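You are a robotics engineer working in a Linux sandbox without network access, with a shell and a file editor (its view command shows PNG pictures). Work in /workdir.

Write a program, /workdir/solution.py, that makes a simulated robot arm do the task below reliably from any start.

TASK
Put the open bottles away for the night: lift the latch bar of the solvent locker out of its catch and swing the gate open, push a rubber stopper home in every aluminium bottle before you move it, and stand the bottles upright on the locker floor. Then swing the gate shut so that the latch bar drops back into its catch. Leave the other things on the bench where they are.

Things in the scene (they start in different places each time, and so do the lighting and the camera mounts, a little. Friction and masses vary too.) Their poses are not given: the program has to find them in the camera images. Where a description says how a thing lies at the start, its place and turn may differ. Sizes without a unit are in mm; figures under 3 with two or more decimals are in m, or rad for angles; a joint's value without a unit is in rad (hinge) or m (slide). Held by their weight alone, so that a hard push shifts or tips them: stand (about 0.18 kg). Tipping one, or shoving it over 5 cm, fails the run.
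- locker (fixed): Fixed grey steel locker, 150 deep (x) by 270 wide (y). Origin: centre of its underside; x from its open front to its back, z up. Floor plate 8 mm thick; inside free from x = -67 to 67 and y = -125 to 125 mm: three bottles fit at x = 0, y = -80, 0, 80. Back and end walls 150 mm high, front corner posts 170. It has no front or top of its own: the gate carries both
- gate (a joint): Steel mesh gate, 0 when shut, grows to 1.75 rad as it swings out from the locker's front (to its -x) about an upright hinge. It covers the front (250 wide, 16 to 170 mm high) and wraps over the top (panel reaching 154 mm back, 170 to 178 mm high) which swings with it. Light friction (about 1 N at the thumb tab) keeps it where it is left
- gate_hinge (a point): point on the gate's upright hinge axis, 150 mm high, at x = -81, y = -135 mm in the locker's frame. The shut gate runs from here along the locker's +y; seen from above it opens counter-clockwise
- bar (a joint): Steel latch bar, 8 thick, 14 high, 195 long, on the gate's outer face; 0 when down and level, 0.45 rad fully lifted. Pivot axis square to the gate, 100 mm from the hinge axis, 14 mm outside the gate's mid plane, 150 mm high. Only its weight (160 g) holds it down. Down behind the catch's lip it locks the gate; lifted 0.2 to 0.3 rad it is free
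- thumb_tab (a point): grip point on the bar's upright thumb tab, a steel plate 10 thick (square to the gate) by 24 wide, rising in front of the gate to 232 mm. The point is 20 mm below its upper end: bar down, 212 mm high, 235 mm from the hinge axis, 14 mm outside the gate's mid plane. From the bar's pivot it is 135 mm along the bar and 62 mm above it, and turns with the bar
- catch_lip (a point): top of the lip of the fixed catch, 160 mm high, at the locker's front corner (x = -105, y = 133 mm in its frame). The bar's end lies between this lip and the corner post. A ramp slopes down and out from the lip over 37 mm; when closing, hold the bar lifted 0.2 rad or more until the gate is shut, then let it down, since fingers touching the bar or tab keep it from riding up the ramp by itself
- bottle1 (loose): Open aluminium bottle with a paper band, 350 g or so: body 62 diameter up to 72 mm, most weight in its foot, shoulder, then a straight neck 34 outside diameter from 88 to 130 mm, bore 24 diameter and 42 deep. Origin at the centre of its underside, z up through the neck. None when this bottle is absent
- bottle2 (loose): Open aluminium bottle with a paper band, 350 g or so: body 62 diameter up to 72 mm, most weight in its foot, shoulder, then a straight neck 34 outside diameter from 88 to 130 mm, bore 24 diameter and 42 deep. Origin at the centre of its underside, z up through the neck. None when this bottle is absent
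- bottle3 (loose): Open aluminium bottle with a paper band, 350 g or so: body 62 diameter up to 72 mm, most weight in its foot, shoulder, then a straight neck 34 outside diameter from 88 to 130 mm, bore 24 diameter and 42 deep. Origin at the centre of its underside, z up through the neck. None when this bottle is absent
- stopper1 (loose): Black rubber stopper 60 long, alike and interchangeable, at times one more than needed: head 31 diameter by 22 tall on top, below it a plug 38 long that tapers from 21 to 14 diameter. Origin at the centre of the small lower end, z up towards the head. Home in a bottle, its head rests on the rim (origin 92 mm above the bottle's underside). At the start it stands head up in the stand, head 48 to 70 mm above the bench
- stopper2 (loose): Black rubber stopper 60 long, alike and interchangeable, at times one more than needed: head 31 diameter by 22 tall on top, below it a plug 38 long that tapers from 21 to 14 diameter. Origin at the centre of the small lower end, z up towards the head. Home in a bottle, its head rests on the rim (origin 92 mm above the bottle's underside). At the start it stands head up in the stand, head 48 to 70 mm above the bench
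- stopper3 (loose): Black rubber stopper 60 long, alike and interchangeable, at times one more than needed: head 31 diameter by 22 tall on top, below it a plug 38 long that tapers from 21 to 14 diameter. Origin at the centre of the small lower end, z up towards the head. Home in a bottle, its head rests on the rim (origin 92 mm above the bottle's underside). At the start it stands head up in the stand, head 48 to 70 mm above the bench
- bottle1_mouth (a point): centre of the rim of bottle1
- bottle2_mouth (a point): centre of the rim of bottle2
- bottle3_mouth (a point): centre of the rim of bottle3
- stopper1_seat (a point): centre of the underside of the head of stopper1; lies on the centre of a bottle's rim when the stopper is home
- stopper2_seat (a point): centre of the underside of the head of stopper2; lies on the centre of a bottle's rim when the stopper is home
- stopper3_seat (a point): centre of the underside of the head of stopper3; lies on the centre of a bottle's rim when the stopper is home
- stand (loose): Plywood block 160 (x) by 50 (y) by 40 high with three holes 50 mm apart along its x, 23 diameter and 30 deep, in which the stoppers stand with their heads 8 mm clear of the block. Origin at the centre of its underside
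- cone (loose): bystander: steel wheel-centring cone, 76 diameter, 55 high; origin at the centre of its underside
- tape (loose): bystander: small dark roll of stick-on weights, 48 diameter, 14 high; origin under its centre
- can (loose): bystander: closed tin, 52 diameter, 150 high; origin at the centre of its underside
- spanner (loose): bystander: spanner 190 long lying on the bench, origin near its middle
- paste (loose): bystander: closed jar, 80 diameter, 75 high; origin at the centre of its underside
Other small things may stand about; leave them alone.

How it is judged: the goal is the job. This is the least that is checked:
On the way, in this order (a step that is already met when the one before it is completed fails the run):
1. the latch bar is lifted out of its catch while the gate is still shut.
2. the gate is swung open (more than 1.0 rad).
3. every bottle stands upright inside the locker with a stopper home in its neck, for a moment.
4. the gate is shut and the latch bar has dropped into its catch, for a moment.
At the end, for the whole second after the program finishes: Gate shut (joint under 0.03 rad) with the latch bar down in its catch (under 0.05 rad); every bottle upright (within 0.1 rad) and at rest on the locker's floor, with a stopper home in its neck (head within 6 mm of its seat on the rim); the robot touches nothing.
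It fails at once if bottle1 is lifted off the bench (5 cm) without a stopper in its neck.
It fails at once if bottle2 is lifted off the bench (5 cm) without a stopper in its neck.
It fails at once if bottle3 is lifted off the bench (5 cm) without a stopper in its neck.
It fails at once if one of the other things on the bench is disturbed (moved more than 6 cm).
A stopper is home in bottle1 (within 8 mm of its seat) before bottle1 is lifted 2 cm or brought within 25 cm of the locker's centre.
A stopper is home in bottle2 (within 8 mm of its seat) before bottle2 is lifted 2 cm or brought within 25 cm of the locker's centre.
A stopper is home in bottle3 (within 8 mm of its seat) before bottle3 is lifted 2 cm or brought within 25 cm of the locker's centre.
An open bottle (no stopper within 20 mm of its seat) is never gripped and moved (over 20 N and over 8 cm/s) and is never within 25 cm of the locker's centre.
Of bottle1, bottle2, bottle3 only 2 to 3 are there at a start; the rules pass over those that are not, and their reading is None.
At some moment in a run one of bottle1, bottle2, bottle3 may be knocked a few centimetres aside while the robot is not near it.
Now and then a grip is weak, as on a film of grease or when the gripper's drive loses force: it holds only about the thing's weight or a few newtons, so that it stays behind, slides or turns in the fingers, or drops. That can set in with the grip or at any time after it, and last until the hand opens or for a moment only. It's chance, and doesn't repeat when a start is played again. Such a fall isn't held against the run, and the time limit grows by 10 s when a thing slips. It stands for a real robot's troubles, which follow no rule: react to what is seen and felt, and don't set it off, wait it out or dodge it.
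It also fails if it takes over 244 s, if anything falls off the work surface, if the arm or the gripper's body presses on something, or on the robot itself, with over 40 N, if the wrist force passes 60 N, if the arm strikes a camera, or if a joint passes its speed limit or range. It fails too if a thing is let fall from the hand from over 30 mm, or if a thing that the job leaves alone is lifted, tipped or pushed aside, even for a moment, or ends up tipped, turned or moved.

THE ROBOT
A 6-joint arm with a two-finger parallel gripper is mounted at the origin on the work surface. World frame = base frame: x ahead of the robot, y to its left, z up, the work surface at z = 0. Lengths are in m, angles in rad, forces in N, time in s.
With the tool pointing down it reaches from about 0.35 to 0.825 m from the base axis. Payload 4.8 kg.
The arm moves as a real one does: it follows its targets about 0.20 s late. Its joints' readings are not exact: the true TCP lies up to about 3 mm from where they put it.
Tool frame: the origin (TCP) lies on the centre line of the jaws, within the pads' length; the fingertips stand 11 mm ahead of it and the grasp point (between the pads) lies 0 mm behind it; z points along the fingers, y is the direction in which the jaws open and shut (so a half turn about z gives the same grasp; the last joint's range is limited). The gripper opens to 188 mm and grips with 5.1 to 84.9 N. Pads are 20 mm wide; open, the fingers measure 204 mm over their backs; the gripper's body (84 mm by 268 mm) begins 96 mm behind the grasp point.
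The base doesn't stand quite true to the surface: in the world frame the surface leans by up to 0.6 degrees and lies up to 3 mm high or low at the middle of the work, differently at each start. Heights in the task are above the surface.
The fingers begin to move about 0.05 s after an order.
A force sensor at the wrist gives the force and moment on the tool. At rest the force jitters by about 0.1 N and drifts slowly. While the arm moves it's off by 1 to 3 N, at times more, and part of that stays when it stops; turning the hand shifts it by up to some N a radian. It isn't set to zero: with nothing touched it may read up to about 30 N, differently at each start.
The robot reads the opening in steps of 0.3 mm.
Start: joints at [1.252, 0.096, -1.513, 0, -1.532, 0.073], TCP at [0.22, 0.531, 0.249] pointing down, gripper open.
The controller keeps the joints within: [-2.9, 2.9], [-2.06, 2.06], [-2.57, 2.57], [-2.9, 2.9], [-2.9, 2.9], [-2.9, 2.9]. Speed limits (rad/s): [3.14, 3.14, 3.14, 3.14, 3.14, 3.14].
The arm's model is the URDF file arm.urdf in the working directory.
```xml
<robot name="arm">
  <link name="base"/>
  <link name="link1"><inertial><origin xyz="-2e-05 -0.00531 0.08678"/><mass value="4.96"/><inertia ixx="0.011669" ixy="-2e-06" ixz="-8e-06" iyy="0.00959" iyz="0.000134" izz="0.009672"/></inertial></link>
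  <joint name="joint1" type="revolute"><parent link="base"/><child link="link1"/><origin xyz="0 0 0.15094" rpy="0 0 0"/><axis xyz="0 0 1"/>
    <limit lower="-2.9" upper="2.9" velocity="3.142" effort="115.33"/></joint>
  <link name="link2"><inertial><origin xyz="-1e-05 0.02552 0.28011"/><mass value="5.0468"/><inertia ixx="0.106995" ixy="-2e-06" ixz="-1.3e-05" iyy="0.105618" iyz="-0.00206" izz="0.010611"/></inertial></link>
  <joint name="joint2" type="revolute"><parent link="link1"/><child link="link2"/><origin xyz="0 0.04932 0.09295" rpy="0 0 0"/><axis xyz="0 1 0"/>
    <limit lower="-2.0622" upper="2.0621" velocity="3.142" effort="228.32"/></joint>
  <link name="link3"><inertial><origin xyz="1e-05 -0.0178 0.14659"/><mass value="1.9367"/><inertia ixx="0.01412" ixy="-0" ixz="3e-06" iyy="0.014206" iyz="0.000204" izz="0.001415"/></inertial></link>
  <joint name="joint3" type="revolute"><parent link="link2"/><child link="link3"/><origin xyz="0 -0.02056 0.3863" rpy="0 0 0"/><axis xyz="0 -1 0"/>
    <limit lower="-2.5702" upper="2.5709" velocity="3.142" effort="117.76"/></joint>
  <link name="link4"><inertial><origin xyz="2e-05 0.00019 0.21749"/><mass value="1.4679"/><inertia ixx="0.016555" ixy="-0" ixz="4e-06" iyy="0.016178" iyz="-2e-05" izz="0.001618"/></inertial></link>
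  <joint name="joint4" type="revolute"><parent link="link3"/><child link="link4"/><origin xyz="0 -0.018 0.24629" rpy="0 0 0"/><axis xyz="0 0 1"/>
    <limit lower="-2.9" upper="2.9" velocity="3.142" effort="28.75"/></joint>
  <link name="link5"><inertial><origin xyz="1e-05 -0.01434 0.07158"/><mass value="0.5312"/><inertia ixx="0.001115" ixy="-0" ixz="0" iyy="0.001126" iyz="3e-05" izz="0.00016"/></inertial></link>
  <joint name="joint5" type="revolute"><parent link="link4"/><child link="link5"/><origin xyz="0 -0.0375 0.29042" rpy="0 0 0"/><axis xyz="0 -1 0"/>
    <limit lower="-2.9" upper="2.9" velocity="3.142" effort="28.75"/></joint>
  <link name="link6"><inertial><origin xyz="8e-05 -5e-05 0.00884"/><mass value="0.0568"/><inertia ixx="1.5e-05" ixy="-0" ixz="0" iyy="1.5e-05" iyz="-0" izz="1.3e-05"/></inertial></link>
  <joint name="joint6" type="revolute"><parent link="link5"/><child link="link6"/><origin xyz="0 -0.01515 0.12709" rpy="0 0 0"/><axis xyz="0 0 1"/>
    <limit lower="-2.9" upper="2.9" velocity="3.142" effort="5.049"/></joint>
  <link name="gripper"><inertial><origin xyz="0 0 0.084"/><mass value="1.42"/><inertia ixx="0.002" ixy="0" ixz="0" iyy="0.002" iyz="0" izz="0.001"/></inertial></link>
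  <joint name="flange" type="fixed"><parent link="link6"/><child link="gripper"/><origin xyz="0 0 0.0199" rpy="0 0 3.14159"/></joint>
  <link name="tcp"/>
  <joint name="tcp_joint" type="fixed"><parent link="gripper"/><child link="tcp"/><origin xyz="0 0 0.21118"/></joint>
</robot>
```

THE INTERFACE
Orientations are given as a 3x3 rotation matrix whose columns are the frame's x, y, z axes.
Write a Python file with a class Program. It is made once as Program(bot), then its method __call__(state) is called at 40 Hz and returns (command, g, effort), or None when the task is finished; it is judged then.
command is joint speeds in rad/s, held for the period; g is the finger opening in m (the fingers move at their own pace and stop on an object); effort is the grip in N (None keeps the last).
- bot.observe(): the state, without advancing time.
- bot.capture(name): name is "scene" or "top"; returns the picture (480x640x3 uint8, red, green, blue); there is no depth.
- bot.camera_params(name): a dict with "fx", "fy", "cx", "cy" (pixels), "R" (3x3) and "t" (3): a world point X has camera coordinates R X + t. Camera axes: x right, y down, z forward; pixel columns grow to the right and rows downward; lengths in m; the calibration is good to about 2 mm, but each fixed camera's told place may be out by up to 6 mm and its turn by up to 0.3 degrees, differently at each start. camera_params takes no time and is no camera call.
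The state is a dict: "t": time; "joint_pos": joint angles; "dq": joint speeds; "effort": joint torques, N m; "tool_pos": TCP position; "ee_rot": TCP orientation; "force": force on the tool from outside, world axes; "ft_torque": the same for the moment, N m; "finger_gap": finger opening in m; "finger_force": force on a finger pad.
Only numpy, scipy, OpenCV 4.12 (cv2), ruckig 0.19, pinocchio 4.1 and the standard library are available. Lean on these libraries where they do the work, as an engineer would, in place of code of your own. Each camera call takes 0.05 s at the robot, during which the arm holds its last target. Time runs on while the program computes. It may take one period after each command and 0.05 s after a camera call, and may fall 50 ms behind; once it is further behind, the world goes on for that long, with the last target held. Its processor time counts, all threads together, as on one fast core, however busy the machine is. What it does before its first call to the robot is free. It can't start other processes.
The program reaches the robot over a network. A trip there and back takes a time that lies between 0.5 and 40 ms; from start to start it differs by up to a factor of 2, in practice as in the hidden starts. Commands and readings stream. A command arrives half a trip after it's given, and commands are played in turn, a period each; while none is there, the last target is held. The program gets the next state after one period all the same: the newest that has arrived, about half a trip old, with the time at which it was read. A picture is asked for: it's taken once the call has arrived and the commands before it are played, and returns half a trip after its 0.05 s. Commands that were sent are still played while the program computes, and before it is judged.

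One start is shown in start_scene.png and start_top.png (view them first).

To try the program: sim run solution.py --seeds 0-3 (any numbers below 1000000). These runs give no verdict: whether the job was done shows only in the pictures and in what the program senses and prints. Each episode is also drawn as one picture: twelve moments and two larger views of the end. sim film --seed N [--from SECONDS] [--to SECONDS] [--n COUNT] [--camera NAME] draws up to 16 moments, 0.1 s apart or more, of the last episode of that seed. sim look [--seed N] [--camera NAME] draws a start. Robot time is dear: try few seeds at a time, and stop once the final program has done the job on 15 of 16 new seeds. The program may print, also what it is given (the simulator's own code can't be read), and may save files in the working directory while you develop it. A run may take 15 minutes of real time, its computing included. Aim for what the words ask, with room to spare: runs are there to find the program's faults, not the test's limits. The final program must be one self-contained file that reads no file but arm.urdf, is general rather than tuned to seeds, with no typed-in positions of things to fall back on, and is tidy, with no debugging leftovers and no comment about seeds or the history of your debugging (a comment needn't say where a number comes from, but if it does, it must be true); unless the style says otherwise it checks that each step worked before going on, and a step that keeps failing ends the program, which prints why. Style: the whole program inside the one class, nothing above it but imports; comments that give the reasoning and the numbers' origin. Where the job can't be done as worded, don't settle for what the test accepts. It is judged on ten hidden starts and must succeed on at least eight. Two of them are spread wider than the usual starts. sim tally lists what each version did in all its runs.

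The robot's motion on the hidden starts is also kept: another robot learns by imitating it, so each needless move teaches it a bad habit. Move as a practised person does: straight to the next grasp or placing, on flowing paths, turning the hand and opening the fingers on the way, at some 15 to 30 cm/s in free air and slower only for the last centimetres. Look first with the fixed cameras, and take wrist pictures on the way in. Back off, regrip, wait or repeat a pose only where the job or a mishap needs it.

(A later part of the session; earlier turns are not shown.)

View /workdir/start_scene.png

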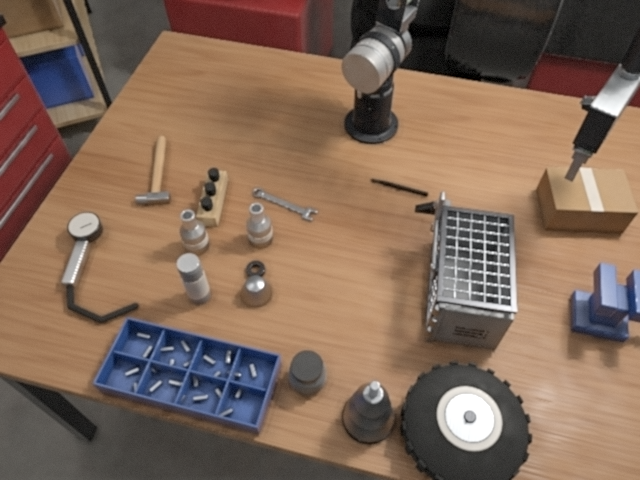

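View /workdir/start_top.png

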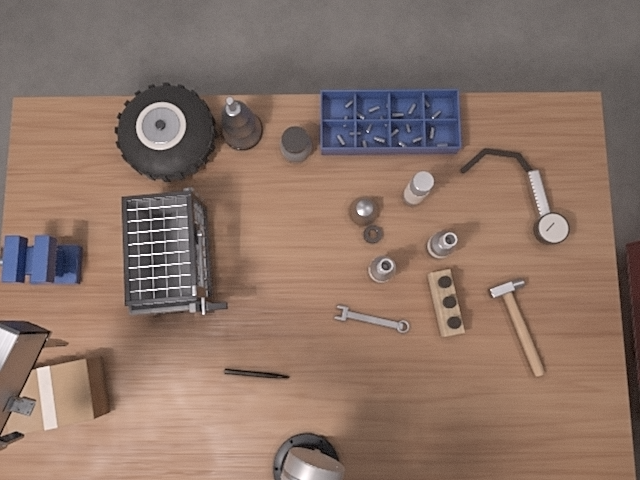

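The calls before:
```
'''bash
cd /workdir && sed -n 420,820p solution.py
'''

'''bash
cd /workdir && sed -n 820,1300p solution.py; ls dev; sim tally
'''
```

```text
            if self.load(2)[2] < 4.0:
                break
            yield

    # ------------------------------------------------------------------ bottles

    def come_over(self, bottle, pose, speed):
        """Flies to `pose()` and, still sinking, looks whether the bottle has been knocked
        meanwhile. Returns the picture and where the TCP was for it."""
        for _ in range(self.TRIES):
            expected = bottle.xy.copy()
            yield from self.travel(*pose(), end_speed=speed)
            picture = self.look("scene")
            # The picture is 0.05 s older than the reading that comes with it.
            before, after = self.state, self.bot.observe()
            share = 0.05 / max(after["t"] - before["t"], 0.05)
            self.glance(self.bottles, {"scene": picture})
            if self.apart(bottle.xy, expected) < 0.008:
                return picture, share * before["tool_pos"] + (1 - share) * after["tool_pos"]
        raise self.mishap("the bottle does not stay where it was seen")

    def grip_bottle(self, bottle):
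        def pose(height):
            neck = self.above(bottle.xy + bottle.felt, self.NECK_GRIP)
            heights, now = self.height_map(bottle), self.heading(self.rot)
            turn = self.least_turn(lambda t: self.awkwardness(neck, self.hand(now + t), heights), 9)
            return neck + height * self.UP, self.hand(now + turn)

        # Straight after the stopper the fingers are on both sides of it already.
        if self.apart(self.pos, bottle.xy) > 0.012 or self.pos[2] > 0.18:
            yield from self.come_over(bottle, lambda: pose(0.085), 0.08)
        yield from self.travel(*pose(0.0), around=bottle)
        yield from self.close(22.0, look_at=[b for b in self.bottles if b is not bottle])
        if not self.holds_bottle():
            yield from self.release()
            raise self.mishap("the fingers missed the bottle's neck")

    def holds_bottle(self):
        # The neck has flats and reads 32 to 34 mm; the stopper's head reads 31.
        return 0.0316 < self.state["finger_gap"] < 0.038

    def weight(self, periods):
        """What hangs on the hand: a bottle reads 2.4 to 5 N, and 1.3 at worst while moving."""
        return -self.load(periods)[2]

    def carry(self, bottle, place):
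        """Takes the gripped bottle to a place and lets go of it there, or where it slips."""
        for _ in range(self.TRIES):
            trouble = yield from self.haul(bottle, place)
            if trouble is None:
                yield from self.ease_off()
                break
            # Weighing is surer at rest; after a false alarm, carry on.
            yield from self.wait(0.5)
            if not self.holds_bottle() or self.weight(6) < 1.5 or self.held_back():
                break
        if self.state["finger_gap"] > 0.02:
            if trouble:
                yield from self.lower_hand()
            bottle.xy = self.state["tool_pos"][:2].copy()
        bottle.felt = np.zeros(2)
        if self.held is None:
            yield from self.release(look_at=[b for b in self.bottles if b is not bottle])
        if trouble:
            raise self.mishap(trouble, bottle.xy)

    def haul(self, bottle, place):
        """Carries the bottle low over the bench, round what stands there, and sets it down.
        Returns what went wrong, if anything."""
        into_locker = self.apart(place, self.locker) < 0.15
        track, lifts = self.carry_route(bottle, place)
        # The path ends 10 mm below the floor; the touch ends it before.
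        goal = self.above(place, self.NECK_GRIP + self.FLOOR * into_locker - 0.010)
        # Jaws along the locker's depth: the hand is then slim where the way in is narrow.
        heading = self.heading(self.rot)
        if into_locker:
            heading += self.handy(self.locker[2] + np.pi / 2 - heading)
        levels = self.above(track, self.NECK_GRIP + lifts)[:, 2]
        points, rots = self.arc(track, levels, goal, self.hand(heading), 0.008, turn_by=0.6)
        speeds = np.interp(self.still_to_go(points), (0.013, 0.024, 0.05, 0.2),
                           (self.CREEP, self.NEAR, 0.14, self.CARRY))
        aloft = 0
        for _ in self.follow(points, rots, speeds):
            tcp = self.state["tool_pos"]
            landing = self.apart(tcp, goal) < 0.006
            lifted = tcp[2] > self.above(tcp, self.NECK_GRIP + 0.008)[2]
            aloft = aloft + 1 if lifted and not landing else 0
            if self.weight(6) > 1.5:
                bottle.xy = tcp[:2].copy()
            if not self.holds_bottle():
                return "the bottle slipped out of the fingers"
            if landing and self.weight(3) < -1.0:
                return None if tcp[2] < goal[2] + 0.018 else "the bottle landed too soon"
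            if (aloft > 10 and (self.weight(10) < 0.8 or self.held_back())
                    or np.linalg.norm(self.load(2)[:3]) > 15):
                return "the bottle has slid down or run into something"
            yield
        return "the bottle found nothing to stand on"

    def held_back(self):
        # The moment tells side forces better than the force does: 0.9 N m is about 3 N.
        return np.hypot(*self.load(8)[3:5]) > 0.9

    def lower_hand(self):
        """After a slip, lowers the hand until what it still holds stands on something."""
        for _ in self.shift(self.above(self.pos, self.NECK_GRIP - 0.006) - self.pos, 0.03):
            if self.weight(3) < -3.0:
                return (yield from self.ease_off())
            yield
        if self.holds_stopper() and not self.holds_bottle():
            # The bottle has gone and left its stopper between the fingertips.
            self.held = SimpleNamespace(tilt=0.0, tip=(self.HEAD_HALF + self.PLUG) * self.UP)

    def inside(self, bottle):
        x, y = np.abs(self.in_locker(bottle.xy))
        return x < 0.040 and y < 0.100

    def locker_place(self, bottle):
        """The free place farthest from the way in, which is at the catch's end."""
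        taken = [self.in_locker(b.xy) for b in self.bottles if b is not bottle]
        # The row stands 8 mm back, away from the corner of the open top panel.
        first = -0.078 if len(self.bottles) > 2 else -0.020
        places = [np.array((x, y)) for y in np.arange(first, 0.082, 0.002)
                  for x in (0.008, 0.018, 0.028, -0.010)]
        places = [p for p in places if self.to_panel(self.from_locker(p), self.gate) > 0.040]
        for room in (0.076, 0.069):
            free = [p for p in places if all(self.apart(p, t) > room for t in taken)]
            if free:
                return self.from_locker(min(free, key=lambda p: p[1] + abs(p[0] - 0.008)))
        raise self.GiveUp("there is no room left in the locker")

    # ------------------------------------------------------------------ the map of obstacles

    def height_map(self, without=None):
        """Heights of all that stands on the bench, but for the given bottle or stopper."""
        heights = self.clutter.copy()
        for bottle in self.bottles:
            if bottle is not without:
                self.draw_disc(heights, bottle.xy, self.BOTTLE_RADIUS, 0.085)
                self.draw_disc(heights, bottle.xy, 0.018, 0.160 if bottle.stoppered else self.RIM)
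        for xy in self.stoppers:
            if xy is not without:
                self.draw_disc(heights, xy, self.HEAD_RADIUS, self.IN_STAND + self.HEAD_HALF)
        for stray in self.strays:
            if stray.xy is not without:
                self.draw_disc(heights, stray.xy, 0.05, 2 * self.HEAD_RADIUS)
        for box, height in (((-0.075, 0.075, -0.135, 0.135), self.FLOOR),
                            ((0.067, 0.075, -0.135, 0.135), 0.150),         # back wall
                            ((-0.085, 0.075, -0.141, -0.125), 0.170),       # end walls and posts
                            ((-0.142, 0.075, 0.125, 0.141), 0.170)):        # ... and the catch
            self.draw(heights, self.from_locker(self.box(*box)), height)
        for box, height in (((-0.006, 0.154, 0.0, 0.252), 0.178),           # top panel
                            ((-0.018, -0.010, 0.090, 0.285), 0.160),        # bar
                            ((-0.019, -0.009, 0.223, 0.247), 0.232)):       # thumb tab
            self.draw(heights, self.on_gate(self.box(*box), self.gate), height)
        return heights

    def draw(self, heights, corners, height):
        mask = np.zeros(heights.shape, np.uint8)
        cv2.fillConvexPoly(mask, np.int32(np.round(self.cell_index(corners)[:, ::-1])), 1)
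        np.maximum(heights, np.float32(height) * mask, out=heights)

    def draw_disc(self, heights, xy, radius, height):
        self.draw(heights, xy + self.circle(radius)[:, :2], height)

    def cell_index(self, xy):
        return (np.asarray(xy)[..., :2] - self.WORK + self.WORK_HALF) / self.CELL

    def cell_place(self, index):
        return index * self.CELL + self.WORK - self.WORK_HALF

    def read(self, grid, xy):
        index = np.clip(np.round(self.cell_index(xy)).astype(int), 0, np.array(grid.shape) - 1)
        return grid[index[..., 0], index[..., 1]]

    def widen(self, heights, radius):
        offsets = np.arange(-int(radius / self.CELL), int(radius / self.CELL) + 1) * self.CELL
        return cv2.dilate(heights, np.uint8(np.hypot(*np.meshgrid(offsets, offsets)) <= radius))

    def hand_points(self, margin=0.0):
        """Points on the open fingers, the gripper's body and the wrist, in the hand's frame."""
        width, length, behind = self.BODY
        inner = (self.opening or self.OPENING) / 2
        across = np.linspace(-1, 1, 37) * (length + margin)
        grids = (((-0.010 - margin, 0, 0.010 + margin),
                  np.outer((-1, 1), (inner, inner + 0.009 + margin)), (self.FINGERTIP, -0.03)),
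                 (np.linspace(-1, 1, 13) * (width + margin), across, -behind),
                 # The body's sides and the wrist, as seen in pictures, count for a leaning hand.
                 ((-width - margin, width + margin), across[::3], (-0.125, -0.155, -0.185)),
                 ((-0.06, 0.06), (-0.06, 0, 0.06), (-0.24, -0.30, -0.36, -0.42)))
        return np.vstack([np.stack(np.meshgrid(*grid), -1).reshape(-1, 3) for grid in grids])

    def awkwardness(self, pos, rot, heights):
        """Cost of a hand pose: 10 or more if it is out of reach or collides, less if tight."""
        q = self.q
        for step in Slerp((0, 1), Rotation.from_matrix([self.rot, rot]))(np.linspace(0, 1, 5)):
            q = self.inverse(pos, step.as_matrix(), q, 5)
            # Joint 5 at zero is the wrist's singularity.
            if np.any(np.abs(q) > self.JOINT_RANGE - 0.1) or q[4] > -0.3:
                return 100.0
        cost = 100.0 * (np.linalg.norm(self.forward(q)[0] - pos) > 0.001)
        for margin, price in ((0.0, 10.0), (0.005, 3.0), (0.012, 1.0)):
            points = pos + self.hand_points(margin) @ rot.T
            below = self.read(heights, points)
            cost += price * np.any((below > 0) & (self.above(points, below)[:, 2] + 0.004
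                                                  > points[:, 2]))
        return cost

    def carry_route(self, bottle, place):
        """The cheapest track for a carried bottle, and how high it must be lifted along it."""
        heights = self.height_map(bottle)

        def lift_map(room):
            lift = np.maximum(self.widen(heights, self.BOTTLE_RADIUS + room) + 0.015,
                              self.CARRY_LIFT)
            # Near the tab the gripper's body must pass over it too.
            self.draw_disc(lift, self.on_gate(self.TAB, self.gate), 0.160,
                           0.232 + 0.012 - self.NECK_GRIP - self.BODY[2])
            return lift

        # A high hop is dear, and so, by the blur, is passing close to what would need one.
        hop = ((lift_map(0.008) - self.CARRY_LIFT) / 0.06) ** 2
        cost = 1 + hop + 2 * ndimage.gaussian_filter(hop, 0.012 / self.CELL)
        corners = self.cheapest_way(cost, self.pos[:2], place)
        # Round the corners as widely as the obstacles allow; that may use up half the room.
        lift = lift_map(0.004)
        tracks = [self.rounded(corners, radius) for radius in (0.04, 0.025, 0.015, 0.008)]
        track = min(tracks, key=lambda t: (round(self.read(lift, t).max() / 0.04),
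                                           round(self.read(cost, t).mean() / 0.2)))
        if self.read(lift, track).max() > self.RIM:
            # There is no low way, so go straight over everything.
            track = np.linspace(self.pos[:2], place, 200)
        return track, self.read(lift, track)

    def cheapest_way(self, cost, start, goal):
        """Corners of the cheapest way over a grid of costs per unit length."""
        nodes = np.arange(cost.size).reshape(cost.shape)
        pairs = [(nodes[:-1], nodes[1:], 1), (nodes[:, :-1], nodes[:, 1:], 1),
                 (nodes[:-1, :-1], nodes[1:, 1:], 2 ** 0.5),
                 (nodes[:-1, 1:], nodes[1:, :-1], 2 ** 0.5)]
        a, b, length = (np.concatenate([np.broadcast_to(p[k], p[0].shape).ravel() for p in pairs])
                        for k in range(3))
        graph = sparse.csr_matrix((length * (cost.flat[a] + cost.flat[b]) / 2, (a, b)),
                                  (cost.size, cost.size))
        left, onward = sparse.csgraph.dijkstra(graph, False, self.read(nodes, goal), True)
        way = [self.read(nodes, start)]
        while onward[way[-1]] >= 0:
            way.append(onward[way[-1]])
        points = self.cell_place(np.c_[np.unravel_index(way, cost.shape)])
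        left = left[way] * self.CELL
        # Pull the grid's staircase straight wherever that costs no more.
        corners, k = [start], 0
        while k < len(way) - 1:
            lines = np.linspace(points[k], points[k + 1:], 150)
            direct = self.read(cost, lines).mean(0) * self.apart(points[k + 1:], points[k])
            k += 1 + np.flatnonzero(direct <= left[k] - left[k + 1:] + 0.002).max(initial=0)
            corners.append(points[k])
        return np.array(corners[:max(1, len(corners) - 1)] + [goal])

    # ------------------------------------------------------------------ moving

    def travel(self, pos, rot, around=None, end_speed=0.0):
        """Takes the hand to a pose in one arc, no higher than the things on the way ask.
        `around` is a bottle that the hand is over already and goes down on both sides of."""
        at_hand = around is not None
        heights = self.height_map(around)
        shape = self.hand_points()
        if self.held is not None:
            shape = np.vstack([shape, self.held.tip])
        # Straight, but for a bow round the base: the arm works down to 0.35 m from its axis.
        track = np.linspace(self.pos[:2], pos[:2], 40)
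        radii = np.hypot(*track.T)
        track *= np.maximum(1, min(0.35, radii[0], radii[-1]) / radii)[:, None]
        turns = Slerp((0, 1), Rotation.from_matrix([self.rot, rot]))(np.linspace(0, 1, 40))
        offsets = np.einsum("kij,nj->kni", turns.as_matrix(), shape)
        below = self.read(self.widen(heights, 0.012 if at_hand else 0.030),
                          track[:, None] + offsets[..., :2])
        lowest = self.above(track, (below - offsets[..., 2]).max(1))[:, 2]
        if not at_hand:
            # Pass 30 mm over everything, and come down on the goal from as high.
            lowest[-1] = max(lowest[-1], pos[2])
            lowest += 0.030
        points, rots = self.arc(track, lowest, pos, rot, 0.008 if at_hand else 0.020)
        speeds = np.interp(self.still_to_go(points), (0.012, 0.07),
                           (end_speed or 0.10, self.FREE))
        for _ in self.follow(points, rots, speeds, end_speed=end_speed):
            self.check_stopper()
            if np.linalg.norm(self.load(3)[:3]) > 14:
                yield from self.shift(self.state["tool_pos"] + 0.01 * self.UP - self.pos, 0.2)
                raise self.mishap("the hand ran into something")
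            yield
        # The sensor's zero wanders by a few N; anything more is a real touch.
        if np.linalg.norm(self.load(8)[:3]) < 7:
            self.zero = self.zero + self.load(8)

    def arc(self, track, lowest, goal, rot, rounding, turn_by=1.0):
        """A path that rises, runs along a track no lower than `lowest`, and drops to the goal.
        The hand turns to `rot` over the first `turn_by` of the track."""
        along = self.still_to_go(track[::-1])[::-1] + np.arange(len(track)) * 1e-5
        lowest = lowest.copy()
        lowest[[0, -1]] = np.maximum(lowest[[0, -1]], (self.pos[2], goal[2]))
        # A string stretched over the obstacles: the upper side of their convex hull.
        profile = np.vstack([np.c_[along / along[-1], lowest], (0, -1), (1, -1)])
        tops = np.sort(spatial.ConvexHull(profile).vertices)[:-2]
        levels = np.interp(along, along[tops], lowest[tops])
        ends = Rotation.from_matrix([self.rot, rot])
        turn = max((ends[1] * ends[0].inv()).magnitude() * self.LEVER, 1e-6)
        turned = turn * np.minimum(along / (along[-1] * turn_by), 1)
        path = self.rounded(np.vstack([np.append(self.pos, 0), np.c_[track, levels, turned],
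                                       np.append(goal, turn)]), rounding)
        return path[:, :3], Slerp((0, 1), ends)(np.clip(path[:, 3] / turn, 0, 1))

    def rounded(self, corners, radius):
        """Points every 2 mm along a polygon whose corners are rounded off; its ends stay put."""
        along = self.still_to_go(corners[::-1])[::-1]
        steps = np.linspace(0, along[-1], max(3, int(along[-1] / 0.002)))
        points = np.stack([np.interp(steps, along, column) for column in corners.T], -1)
        sigma = min(radius / 0.002, len(points) / 5)
        pad = int(4 * sigma) + 1
        padded = np.pad(points, ((pad, pad), (0, 0)), "reflect", reflect_type="odd")
        return ndimage.gaussian_filter1d(padded, sigma, axis=0)[pad:-pad]

    def follow(self, points, rots, speeds, end_speed=0.0):
        """Leads the target along a path, as fast as `speeds`, bends and ACCELERATION allow.
        Unless it ends at speed, it lasts until the lagging arm has got there too."""
        if not isinstance(rots, Rotation):
            rots = Rotation.from_matrix([rots] * len(points))
        moves = np.c_[np.diff(points, axis=0),
                      self.LEVER * (rots[1:] * rots[:-1].inv()).as_rotvec()]
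        lengths = np.linalg.norm(moves, axis=1) + 1e-9
        bends = np.linalg.norm(np.diff(moves / lengths[:, None], axis=0), axis=1) / lengths[1:]
        speeds = np.broadcast_to(speeds, len(points))[1:-1]
        speeds = np.r_[self.speed,
                       np.minimum(speeds, np.sqrt(self.ACCELERATION / (bends + 1e-9))), end_speed]
        budget = 2 * self.ACCELERATION * np.r_[0, np.cumsum(lengths)]
        squares = np.minimum.accumulate(speeds ** 2 - budget) + budget
        squares = np.minimum.accumulate((squares + budget)[::-1])[::-1] - budget
        speeds = np.sqrt(np.maximum(squares, 1e-10))
        times = np.r_[0, np.cumsum(2 * lengths / (speeds[1:] + speeds[:-1]))]
        ticks = np.linspace(0, times[-1], int(np.ceil(times[-1] / self.PERIOD)) + 1)[1:]
        positions = np.stack([np.interp(ticks, times, column) for column in points.T], -1)
        self.speed = 0.0
        for self.pos, self.rot in zip(positions, Slerp(times, rots)(ticks).as_matrix()):
            yield
        self.speed = end_speed
        if not end_speed:
            yield from self.arrive()

    def shift(self, way, speed):
        return self.follow(self.rounded(np.array([self.pos, self.pos + way]), 0.002),
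                           self.rot, speed)

    def arrive(self):
        """Waits for the lagging arm; when it presses on something it never quite arrives."""
        for _ in range(14):
            if np.linalg.norm(self.state["tool_pos"] - self.pos) < 0.002:
                return
            yield

    def wait(self, seconds):
        for _ in range(round(seconds / self.PERIOD)):
            yield

    def close(self, grip, look_at=()):
        """Shuts the fingers until they stop. Meanwhile there is time for a glance."""
        was_open, self.opening, self.grip = self.opening, 0.0, grip
        yield
        self.glance(look_at)
        gaps = deque(maxlen=3)
        for _ in range(40):
            yield
            gaps.append(self.state["finger_gap"])
            if len(gaps) == 3 and np.ptp(gaps) < 0.0005 and gaps[-1] < was_open - 0.002:
                return

    def release(self, look_at=()):
        self.opening = self.OPENING
        yield
        self.glance(look_at, stoppers=bool(look_at))
        for _ in range(20):
            yield
            if self.state["finger_gap"] > self.OPENING - 0.008:
                return

    def load(self, periods):
        """Force and moment on the hand over the last periods; the median passes over jolts."""
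        return np.median(list(self.wrenches)[-periods:], axis=0) - self.zero

    # ------------------------------------------------------------------ geometry

    def forward(self, q):
        pin.framesForwardKinematics(self.model, self.data, q)
        frame = self.data.oMf[self.tcp]
        return frame.translation.copy(), frame.rotation.copy()

    def inverse(self, pos, rot, q, rounds=3):
        for _ in range(rounds):
            at, turned = self.forward(q)
            jacobian = pin.computeFrameJacobian(self.model, self.data, q, self.tcp,
                                                pin.LOCAL_WORLD_ALIGNED)
            error = np.r_[pos - at, pin.log3(rot @ turned.T)]
```

```text
            error = np.r_[pos - at, pin.log3(rot @ turned.T)]
            step = np.linalg.solve(jacobian.T @ jacobian + 1e-5 * np.eye(6), jacobian.T @ error)
            q = q + step / max(1.0, np.abs(step).max() / 0.4)
        return q

    @staticmethod
    def hand(heading, tilt=0.0):
        """The hand pointing down with its x along `heading`, then tipped that way by `tilt`."""
        return Rotation.from_euler("ZXY", (heading, np.pi, tilt)).as_matrix()

    @staticmethod
    def heading(rot):
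        return np.arctan2(rot[0, 1], -rot[1, 1])

    @staticmethod
    def handy(heading):
        """Of a heading and its opposite, which give the same grasp, the one facing forward."""
        return (heading + np.pi / 2) % np.pi - np.pi / 2

    @staticmethod
    def turn(angle):
        return np.array([[np.cos(angle), -np.sin(angle)], [np.sin(angle), np.cos(angle)]])

    @staticmethod
    def apart(a, b):
        return np.linalg.norm(np.asarray(a)[..., :2] - np.asarray(b)[..., :2], axis=-1)

    @staticmethod
    def still_to_go(points):
        return np.r_[np.cumsum(np.linalg.norm(np.diff(points, axis=0), axis=1)[::-1])[::-1], 0]

    @staticmethod
    def box(x0, x1, y0, y1):
        return np.array([(x0, y0), (x1, y0), (x1, y1), (x0, y1)])

    @staticmethod
    def circle(radius, count=24):
        angles = np.arange(count) * 2 * np.pi / count
        return radius * np.c_[np.cos(angles), np.sin(angles), np.zeros(count)]

    def above(self, xy, height, bench=None):
        """World points at a height above places on the slightly leaning bench."""
        level, *slope = self.bench if bench is None else bench
        xy = np.asarray(xy, float)[..., :2]
        return np.concatenate([xy, (level + (xy - self.WORK) @ slope + height)[..., None]], -1)

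    def from_locker(self, local):
        return self.locker[:2] + np.asarray(local) @ self.turn(self.locker[2]).T

    def in_locker(self, xy):
        return (np.asarray(xy)[..., :2] - self.locker[:2]) @ self.turn(self.locker[2])

    def on_gate(self, back_along, angle):
        return self.from_locker(self.HINGE + np.asarray(back_along) @ self.turn(angle).T)

    def lying_pose(self, xy, heading, dip):
        """Centre of the head of a lying stopper, and the direction of its plug."""
        axis = np.append(np.cos(dip) * self.turn(heading)[:, 0], -np.sin(dip))
        height = self.HEAD_RADIUS * np.cos(dip) + self.HEAD_HALF * np.sin(dip)
        return self.above(xy, height), axis

    # ------------------------------------------------------------------ looking

    def survey(self):
        """Finds everything in both cameras, and trues the cameras and the bench by it."""
        pictures = {name: self.look(name) for name in self.CAMERAS}
        top, scene = pictures["top"], pictures["scene"]
        self.first_top = top
        feet = {name: self.find_flange(picture) for name, picture in pictures.items()}
        self.adjust(feet, [])

        lids = [self.find_lid(top)]
        lids.append(self.refine_lid(scene, lids[0], 0.010))
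        marks = [(self.LID, *(lid[:2] + self.turn(lid[2]) @ (0, y) for lid in lids))
                 for y in (0.07, -0.07)]
        # The top view proposes and the other confirms; real ones score 0.65 and 0.3 at least.
        for height in (self.RIM, self.IN_STAND):
            for xy in self.round_things(top, height):
                if self.apart(xy, lids[0]) > 0.22:
                    (a, sure), (b, confirmed) = (self.find(top, xy, height, 0.004),
                                                 self.find(scene, xy, height, 0.012))
                    if sure > 0.55 and confirmed > 0.22:
                        marks.append((height, a, b))
        places = self.adjust(feet, marks)
        self.bottles = [SimpleNamespace(xy=xy, stoppered=False, felt=np.zeros(2))
                        for xy, mark in zip(places, marks) if mark[0] == self.RIM]
        heads = [xy for xy, mark in zip(places, marks) if mark[0] == self.IN_STAND]
        self.stoppers = [xy for xy in heads if np.sum(self.apart(heads, xy) < 0.11) > 1]
        self.holes = list(self.stoppers)
        if not 2 <= len(self.bottles) <= min(3, len(self.stoppers)):
            raise self.GiveUp(f"{len(self.bottles)} bottles and {len(self.stoppers)} stoppers "
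                              "are seen, which does not fit the task")

        # The lid looks alike from both sides; the locker's front is the side to the bottles.
        centre, (x, y) = (places[0] + places[1]) / 2, places[0] - places[1]
        yaw = np.arctan2(-x, y)
        yaw += np.pi * (self.turn(yaw)[:, 0] @ (self.bottles[0].xy - centre) > 0)
        self.locker = np.append(centre - self.turn(yaw) @ self.LID_CENTRE, yaw)
        self.locker_seen = self.locker.copy()
        x, y = np.linalg.svd(self.holes - np.mean(self.holes, 0))[2][0]
        self.stand_heading = np.arctan2(y, x)
        self.clutter = self.map_clutter(pictures)

    def adjust(self, feet, marks):
        """Bundle adjustment of both cameras' poses, the bench's plane and the marks' places.

        The arm's foot ties the cameras to the arm. A mark is its height and its place as
        each camera saw it. The priors are half of the largest errors that the task names.
        """
        heights = np.array([mark[0] for mark in marks])
        seen = [np.reshape([mark[k] for mark in marks], (-1, 2)) for k in (1, 2)]
        pixels = [self.project(self.cameras[name], self.above(xy, heights))
                  for name, xy in zip(self.CAMERAS, seen)]
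        priors = np.r_[np.tile(np.repeat((0.003, 0.0026), 3), 2), 0.0015, 0.005, 0.005]

        def cameras(v):
            for name, (shift, twist) in zip(self.CAMERAS, v[:12].reshape(2, 2, 3)):
                told = self.told[name]
                rot = pin.exp3(twist) @ told["R"]
                yield name, {**told, "R": rot, "t": rot @ (told["R"].T @ told["t"] - shift)}

        def misfit(v):
            points = self.above(v[15:].reshape(-1, 2), heights, v[12:15])
            parts = [v[:15] / priors]
            for (name, camera), measured in zip(cameras(v), pixels):
                parts += [(self.project(camera, points) - measured).ravel() / 0.25,
                          (self.project(camera, np.zeros(3)) - feet[name]) / 0.4]
            return np.concatenate(parts)

        v = optimize.least_squares(misfit, np.r_[np.zeros(15), seen[0].ravel()], x_scale=0.003,
                                   loss="soft_l1", f_scale=2.0, max_nfev=15).x
        self.cameras, self.bench = dict(cameras(v)), v[12:15]
        return v[15:].reshape(-1, 2)

    def map_clutter(self, pictures):
        """Heights of the things to be left alone: space in which neither camera sees wood."""
        levels = np.arange(1, 17) * 0.01
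        solid = np.array([np.all([self.rectify(p.solid, p, level, self.CELL) > 0.5
                                  for p in pictures.values()], axis=0) for level in levels])
        # Two things' outlines also cross in mid air; what is real has something under it.
        supported = solid & (np.cumsum(solid, 0) > 0.5 * np.arange(1, 17)[:, None, None])
        heights = np.float32((supported * levels[:, None, None]).max(0))
        known = np.zeros_like(heights)
        self.draw(known, self.from_locker(self.box(-0.16, 0.09, -0.16, 0.16)), 1)
        for xy in [b.xy for b in self.bottles] + self.stoppers:
            self.draw_disc(known, xy, 0.042, 1)
        heights = cv2.morphologyEx(heights * (1 - known), cv2.MORPH_OPEN, np.ones((2, 2)))
        # Polished flanks mirror the wood and go unseen, so give everything a skirt.
        heights = np.maximum(heights, self.widen(np.minimum(heights, 0.055), 0.010))
        # Outlines make flat things too tall, and the gate does clear the 14 mm roll of weights.
        roll = self.find_roll(pictures["top"])
        if roll is not None:
            self.draw_disc(heights, roll, 0.026, self.ROLL)
            near = np.zeros_like(heights)
            self.draw_disc(near, roll, 0.040, 1)
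            heights[near > 0] = np.minimum(heights[near > 0], self.ROLL)
        # The plywood stand is the colour of the bench; it is known by its stoppers.
        length = 0.080 + 0.025 * (3 - len(self.holes))
        block = self.box(-length, length, -0.025, 0.025) @ self.turn(self.stand_heading).T
        self.draw(heights, np.mean(self.holes, 0) + block, 0.040)
        return heights

    def glance(self, bottles, pictures=None, stoppers=False):
        """Brings places up to date from whatever the arm does not hide: bottles get knocked."""
        may_capture, pictures = pictures is None, dict(pictures or {})

        def update(xy, height, reach, cameras):
            for name in cameras:
                if (may_capture or name in pictures) and not self.hidden(
                        name, self.above(xy, height), self.state["joint_pos"]):
                    if name not in pictures:
                        pictures[name] = self.look(name)
                    found, score = self.find_again(pictures[name], xy, height, reach)
                    if score > 1:
                        return found
            return xy

        # From the side a head stands out even in the dark locker; from above, the heads in
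        # the stand do not overlap.
        for bottle in bottles:
            xy = update(bottle.xy, self.top_of(bottle), 0.07, ("scene", "top"))
            # Where the hand has set a bottle down is known better than it is seen.
            if not bottle.stoppered or self.apart(xy, bottle.xy) > 0.005:
                bottle.xy = xy
        if stoppers:
            self.stoppers = [update(xy, self.IN_STAND, 0.015, ("top",)) for xy in self.stoppers]

    def find_again(self, picture, xy, height, reach):
        """Finds a mouth or head at its place or, failing that, within `reach` of it.
        A score above 1 can be trusted."""
        trusted = 0.25 if picture.name == "scene" else 0.45
        found, score = self.find(picture, xy, height, 0.004)
        if score < 1.3 * trusted:
            others = ([self.above(b.xy, self.top_of(b)) for b in self.bottles if b.xy is not xy]
                      + [self.above(s, self.IN_STAND) for s in self.stoppers if s is not xy])
            far, far_score = self.find(picture, xy, height, reach, others)
            if far_score > 1.2 * max(score, trusted):
                found, score = self.find(picture, far, height, 0.004)
        return found, score / trusted

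    def top_of(self, bottle):
        """Height of what a bottle is known by: its mouth, or the middle of its stopper's head."""
        if not bottle.stoppered:
            return self.RIM
        return self.RIM + self.HEAD_HALF + self.FLOOR * self.inside(bottle)

    def take_stock(self):
        """After a mishap: gets the arm out of the way and sees how things stand."""
        spot, self.doubt = self.doubt, None
        yield from self.step_aside(spot)
        top, scene = self.look("top"), self.look("scene")
        self.gate = self.gate_angle(top, self.gate)

        def in_both(first, second, xy, height, reach):
            found, score = self.find_again(first, xy, height, reach)
            return found, score, self.find_again(second, found, height, 0.006)[1]

        for bottle in self.bottles:
            involved = self.apart(bottle.xy, spot) < 0.05
            if involved or not bottle.stoppered:
                # From above a mouth scores 1.9 or more; a head taken for one, 1.3 at most.
                xy, sure, confirmed = in_both(top, scene, bottle.xy, self.RIM, 0.10)
                if sure > 1.6 and confirmed > 1:
                    bottle.xy, bottle.stoppered = xy, False
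                    continue
            if involved or bottle.stoppered:
                head = self.RIM + self.HEAD_HALF + self.FLOOR * self.inside(bottle)
                xy, sure, confirmed = in_both(scene, top, bottle.xy, head, 0.10)
                if sure > 1 and confirmed > 0.55:
                    bottle.xy, bottle.stoppered = xy, True
                elif involved:
                    raise self.GiveUp("a bottle is no longer seen standing")
        self.stoppers = []
        heads = [in_both(top, scene, xy, self.IN_STAND, 0.015) for xy in self.holes]
        self.stoppers = [xy for xy, sure, confirmed in heads if sure + confirmed > 2.2]
        in_use = sum(b.stoppered for b in self.bottles) + (self.held is not None)
        self.strays = self.find_strays(top, scene, len(self.holes) - len(self.stoppers) - in_use)

    def step_aside(self, spot):
        """Swings the hand just so far that both cameras see the bench around a spot, the
        stand and the open bottles."""
        places = np.vstack([spot + self.circle(0.10, 8)[:, :2], *self.holes,
                            *(b.xy for b in self.bottles if not b.stoppered)])
        choices = []
        for bearing in np.arange(-1.2, 1.21, 0.15):
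            pos = np.append(0.48 * self.turn(bearing)[:, 0], 0.28)
            q = self.inverse(pos, self.hand(0.0), self.START, 15)
            blind = sum(self.hidden(name, point, q)
                        for name in self.CAMERAS for point in self.above(places, 0.06))
            choices.append((blind + self.apart(pos, self.pos), pos))
        pos = min(choices, key=lambda c: c[0])[1]
        if self.apart(pos, self.pos) > 0.001:
            yield from self.travel(pos, self.hand(0.0))

    def hidden(self, name, point, q):
        """Whether the arm, taken as a string of balls, is between a camera and a point."""
        pos, rot = self.forward(q)
        shoulder, elbow, wrist = (self.data.oMi[k].translation for k in (2, 3, 5))
        body, across = pos - 0.14 * rot[:, 2], 0.10 * rot[:, 1]
        links = ((body - across, body + across, 0.075), (body, wrist, 0.06),
                 (wrist, wrist, 0.12), (wrist, elbow, 0.09), (elbow, shoulder, 0.10))
        camera = self.cameras[name]
        sight = -camera["R"].T @ camera["t"] - point
        sight /= np.linalg.norm(sight)
        return any(np.linalg.norm(np.cross(np.linspace(a, b, 8) - point, sight), axis=1).min()
                   < radius for a, b, radius in links)

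    # ------------------------------------------------------------------ picture work

    def look(self, name):
        """A picture as logarithms, so that differences are contrasts under any light."""
        soft = cv2.GaussianBlur(np.float32(self.bot.capture(name)), (0, 0), 0.6)
        red, blue = np.log(soft[..., 0] + 20), np.log(soft[..., 2] + 20)
        picture = SimpleNamespace(name=name, red=red, blue=blue)
        # Most of the work area is bare wood. Steel, aluminium and rubber are far greyer.
        wood_red, wood_tint = (np.median(self.rectify(image, picture, 0.0, 0.02))
                               for image in (red, red - blue))
        tint = (red - blue) / wood_tint
        picture.grey = np.clip(2 - 2.5 * np.abs(tint), 0, 1)
        picture.solid = np.float32((tint < 0.62) | (red < wood_red - 0.8))
        return picture

    @staticmethod
    def project(camera, points):
        local = points @ camera["R"].T + camera["t"]
        return (local[..., :2] / local[..., 2:] * (camera["fx"], camera["fy"])
                + (camera["cx"], camera["cy"]))

    def homography(self, picture, height):
        """The map from places at a height above the bench to pixels."""
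        corners = self.WORK + self.box(-0.2, 0.2, -0.2, 0.2)
        pixels = self.project(self.cameras[picture.name], self.above(corners, height))
        return cv2.getPerspectiveTransform(np.float32(corners), np.float32(pixels))

    def rectify(self, image, picture, height, cell):
        """The work area as if seen from straight above at one height, indexed [x, y]."""
        x, y = self.WORK - self.WORK_HALF
        warp = self.homography(picture, height) @ [[0, cell, x], [cell, 0, y], [0, 0, 1]]
        rows, columns = np.round(2 * self.WORK_HALF / cell).astype(int) + 1
        return cv2.warpPerspective(image, warp, (columns, rows), borderMode=cv2.BORDER_REPLICATE,
                                   flags=cv2.INTER_LINEAR | cv2.WARP_INVERSE_MAP)

    def peaks(self, score, cell, count):
        """Places of the best peaks within reach, 30 mm or more apart, in a rectified view."""
        tops = np.argwhere(score == ndimage.maximum_filter(score, int(0.06 / cell)))
        places = tops[np.argsort(-score[tuple(tops.T)])] * cell + self.WORK - self.WORK_HALF
        return places[np.hypot(*places.T) < self.REACH][:count]

    @staticmethod
    def sample(image, pixels):
        return cv2.remap(image, np.float32(pixels), None, cv2.INTER_LINEAR,
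                         borderMode=cv2.BORDER_REPLICATE)

    def slide(self, image, bright, dark, reach, weight=None, barred=()):
        """Slides a pattern of pixel pairs to where each `bright` one best outshines its `dark`
        partner. Returns the shift and the mean contrast, with strong pairs capped so that
        the whole pattern counts. Shifts within 7 pixels of a `barred` one are left out."""
        best = np.zeros(2)
        for span, step in ((reach, 0.5 if reach < 8 else 1.0), (0.7, 0.1)):
            steps = np.arange(-span, span + 1e-6, step)
            shifts = best + np.stack(np.meshgrid(steps, steps), -1).reshape(-1, 1, 2)
            votes = np.arctan(2 * (self.sample(image, bright + shifts)
                                   - self.sample(image, dark + shifts)))
            if weight is not None:
                votes *= self.sample(weight, bright + shifts) * self.sample(weight, dark + shifts)
            scores = votes.mean(1)
            for shift in barred:
                scores[self.apart(shifts[:, 0], shift) < 7] = 0
            best = shifts[scores.argmax(), 0]
        return best, scores.max()

    def outline(self, camera, points, count=40, behind=None):
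        """Pixels just outside and just inside the outline of a convex body, but for the part
        that is covered by the convex body `behind`."""
        hull = cv2.convexHull(np.float32(self.project(camera, points)))[:, 0].astype(float)
        loop = np.vstack([hull, hull[0]])
        along = self.still_to_go(loop[::-1])[::-1]
        steps = np.linspace(0, along[-1], count, endpoint=False)
        edge = np.stack([np.interp(steps, along, column) for column in loop.T], -1)
        outward = (np.roll(edge, -1, 0) - np.roll(edge, 1, 0)) @ self.turn(np.pi / 2)
        outward /= np.linalg.norm(outward, axis=1, keepdims=True)
        free = np.ones(count, bool)
        if behind is not None:
            cover = cv2.convexHull(np.float32(self.project(camera, behind)))
            free = np.array([cv2.pointPolygonTest(cover, p, True) < -0.5 for p in edge + outward])
        return (edge + outward)[free], (edge - outward)[free]

    def stopper_shape(self, centre, axis):
        """Points on the head and on the plug of a stopper, its plug pointing along `axis`."""
        frame = np.linalg.svd(axis[None])[2][[1, 2, 0]].T
        frame[:, 2] = axis
        half = self.HEAD_HALF
        rings = [centre + (self.circle(radius) + (0, 0, along)) @ frame.T
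                 for radius, along in ((self.HEAD_RADIUS, -half), (self.HEAD_RADIUS, half),
                                       (0.0105, half), (0.007, half + self.PLUG))]
        return np.vstack(rings[:2]), np.vstack(rings[2:])

    def shifted(self, picture, point, shift):
        """Where a point is, at its height, if it shows `shift` pixels off."""
        pixel = self.project(self.cameras[picture.name], point) + shift
        warp = self.homography(picture, point[2] - self.above(point, 0.0)[2])
        x, y, w = np.linalg.solve(warp, np.append(pixel, 1))
        return np.array([x, y]) / w

    def find(self, picture, xy, height, reach, others=()):
        """Place and score of the mouth (if height is RIM) or upright stopper head near xy,
        leaving out those at the points `others`."""
        camera, centre = self.cameras[picture.name], self.above(xy, height)
        if height == self.RIM:
            # The rim, 12 to 17 mm in radius, is lighter than the bore, and both are grey.
            pattern = [self.project(camera, centre + self.circle(r)) for r in (0.0145, 0.0085)]
            image, weight = picture.blue, picture.grey
        else:
            pattern = self.outline(camera, self.stopper_shape(centre, -self.UP)[0])
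            image, weight = picture.red, None
        barred = [self.project(camera, other) - self.project(camera, centre) for other in others]
        # A pixel spans about 2.5 mm at the work.
        shift, score = self.slide(image, *pattern, reach / 0.0025, weight, barred)
        return self.shifted(picture, centre, shift), score

    def round_things(self, picture, height):
        """Candidates for mouths (if height is RIM) or heads: dark cores ringed by light."""
        cell = 0.002
        image, ring, core = ((picture.blue, 0.0145, 5) if height == self.RIM
                             else (picture.red, 0.024, 9))
        view = self.rectify(image, picture, height, cell)
        score = self.around(view, ring / cell)[:4].mean(0) - cv2.dilate(view, np.ones((core, core)))
        return self.peaks(score, cell, 30)

    def find_roll(self, picture):
        """Place of the roll of weights: a dark ring, 48 mm across, with wood in and around it."""
        cell = 0.002
        view = self.rectify(picture.red, picture, self.ROLL, cell)
        outside, ring, hole = (self.around(view, radius / cell) for radius in (0.030, 0.018, 0.003))
        wood = 1 - self.rectify(picture.grey, picture, self.ROLL, cell)
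        score = wood * (np.minimum(np.median(outside, 0), hole.mean(0)) - ring[-4:].mean(0))
        places = self.peaks(score, cell, 1)
        row, column = np.round((places[0] - self.WORK + self.WORK_HALF) / cell).astype(int)
        self.dbg = score[row, column], self.peaks(score, cell, 2), score
        return places[0] if score[row, column] > 0.1 else None

    def around(self, view, radius):
        """For each cell the values at 12 points round it, in rising order."""
        offsets = np.round(self.circle(radius, 12)[:, :2]).astype(int)
        return np.sort([np.roll(view, tuple(offset), (0, 1)) for offset in offsets], axis=0)

    def tip_error(self, picture, tip):
        """How far beside its reckoned place the held stopper's tip is seen."""
        camera = self.cameras[picture.name]
        head, plug = self.stopper_shape(tip + (self.HEAD_HALF + self.PLUG) * self.UP, -self.UP)
        pattern = np.array(self.outline(camera, plug, 80, head))
        bright, dark = pattern[:, self.apart(pattern.mean(0), self.project(camera, tip)) < 6]
        # Blur shrinks a dark shape, except in linear light (gamma 2.2); on a tapering plug
        # that would pass for a shift along it.
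        around = np.median(self.sample(picture.red, (3 * bright - 2 * dark)[None]))
        shift, score = self.slide(0.5 * np.exp(2.2 * (picture.red - around)), bright, dark, 3.5)
        if score < 0.25:
            return np.zeros(2)
        # Against where plugs were felt to touch the bore, this is good to 1 mm across the line
        # of sight; along it, it reads 2 mm too far, give or take 2.5. Only the excess counts.
        x, y = tip[:2] + (camera["R"].T @ camera["t"])[:2]
        sight = self.turn(np.arctan2(y, x))
        error = (self.shifted(picture, tip, shift) - tip[:2]) @ sight - (0.002, 0)
        return sight @ (np.sign(error) * np.maximum(np.abs(error) - (0.0025, 0.001), 0))

    def find_strays(self, top, scene, count):
        """Stoppers lying on the bench: small patches, darker than at the start, of their shape."""
        if count <= 0:
            return []
        darker = self.rectify(self.first_top.red - top.red, top, self.HEAD_RADIUS, self.CELL)
        patches = cv2.blur(darker, (5, 5)) - cv2.blur(np.maximum(darker, 0), (19, 19))

        def best(pictures, xy, headings, dips, reach):
            return max((self.fit_stray(pictures, xy, heading, dip, reach)
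                        for heading in headings for dip in dips), key=lambda fit: fit.score)

        fits = [best([top], xy, np.arange(0, 2 * np.pi, 0.35), [0.1], 8)
                for xy in self.peaks(patches, self.CELL, 8)
                if not self.hidden("top", self.above(xy, 0.0), self.state["joint_pos"])]
        fits.sort(key=lambda fit: -fit.score)
        # A stopper lies on its head's side, or dips by 0.22 rad to rest on its tip as well.
        fits = [best([top, scene], fit.xy, fit.heading + np.linspace(-0.2, 0.2, 11), (0, 0.22), 2)
                for fit in fits[:count]]
        return [fit for fit in fits if fit.score > 0.45]

    def fit_stray(self, pictures, xy, heading, dip, reach):
        """The first picture places a lying stopper; another, in which it may be hidden,
        counts for a quarter as much."""
        scores = []
        for picture in pictures:
            camera = self.cameras[picture.name]
            centre, axis = self.lying_pose(xy, heading, dip)
            head, plug = self.stopper_shape(centre, axis)
            pattern = np.hstack([self.outline(camera, head, 30, plug),
                                 self.outline(camera, plug, 30, head)])
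            shift, score = self.slide(picture.red, *pattern, 0.5 if scores else reach)
            if not scores:
                xy = self.shifted(picture, centre, shift)
            scores.append(score)
        score = np.average(scores, weights=(4, 1)[:len(scores)])
        return SimpleNamespace(xy=xy, heading=heading, dip=dip, score=score)

    def find_flange(self, picture):
        """Pixel of the world's origin, from the outline of the arm's dark round foot."""
        camera, (radius, height) = self.told[picture.name], self.FLANGE
        ring = self.circle(radius, 48)
        bright, dark = self.outline(camera, np.vstack([ring, ring + height * self.UP]), 90)
        origin, column = self.project(camera, np.array([0 * self.UP, 0.1 * self.UP]))
        # Leave out what the picture's edge cuts off and what the arm's column covers.
        cosine = ((bright - origin) @ (column - origin)
                  / self.apart(bright, origin) / self.apart(column, origin))
        shows = (bright[:, 1] < len(picture.red) - 6) & (cosine < 0.45)
        return origin + self.slide(picture.red, bright[shows], dark[shows], 7)[0]

    def lid_scores(self, picture, poses):
        """How well the gate's top panel fits at each pose (x, y of its centre, yaw)."""
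        def lattice(columns, rows):
            steps = [np.arange(n) - (n - 1) / 2 for n in (columns, rows)]
            return np.stack(np.meshgrid(*steps), -1).reshape(-1, 2) * self.WIRE_PITCH @ (1, 1j)

        def at(image, local):
a1.py
a2.py
a3.py
cap.py
dry.py
ed.py
ends.py
exp1.py
fault.json
fault.py
fs.py
go.sh
hov.py
off.py
perc.py
pl.py
pv.py
run.py
st.py
st2.py
stop1.py
stray.py
t1.py
t2.py
t3.py
t4.py
t5.py
t6.py
t7.py
t8.py
t9.py
util.py
ws.py
version 1, dev/cap.py: 2 runs, on seeds 0-1; peak wrist force 0 N, highest fall 0 mm, largest shift of a thing to be left alone 0 mm
version 2, dev/cap.py: 16 runs, on seeds 0-15; peak wrist force 2 N, highest fall 0 mm, largest shift of a thing to be left alone 0 mm
version 3, dev/exp1.py: 1 runs, on seeds 1; peak wrist force 16 N, highest fall 2 mm, largest shift of a thing to be left alone 1 mm
version 4, dev/run.py: 1 runs, on seeds 1; peak wrist force 33 N, highest fall 289 mm, largest shift of a thing to be left alone 5 mm
version 5, dev/run.py: 2 runs, on seeds 1-2; peak wrist force 61 N, highest fall 0 mm, largest shift of a thing to be left alone 5 mm
version 6, dev/stop1.py: 1 runs, on seeds 1; peak wrist force 18 N, highest fall 0 mm, largest shift of a thing to be left alone 3 mm
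version 7, dev/run.py: 4 runs, on seeds 6-9; peak wrist force 14 N, highest fall 0 mm, largest shift of a thing to be left alone 6 mm
version 8, dev/fault.py: 1 runs, on seeds 3; peak wrist force 12 N, highest fall 34 mm, largest shift of a thing to be left alone 4 mm
version 9, dev/fault.py: 1 runs, on seeds 3; peak wrist force 43 N, highest fall 74 mm, largest shift of a thing to be left alone 5 mm
version 10, dev/stray.py: 2 runs, on seeds 4-5; peak wrist force 6 N, highest fall 100 mm, largest shift of a thing to be left alone 4 mm
version 11, dev/stray.py: 2 runs, on seeds 11-12; peak wrist force 8 N, highest fall 317 mm, largest shift of a thing to be left alone 6 mm
version 12, dev/cap.py: 48 runs, on seeds 16-63; peak wrist force 2 N, highest fall 0 mm, largest shift of a thing to be left alone 0 mm
The program as it stands hasn't run.
```

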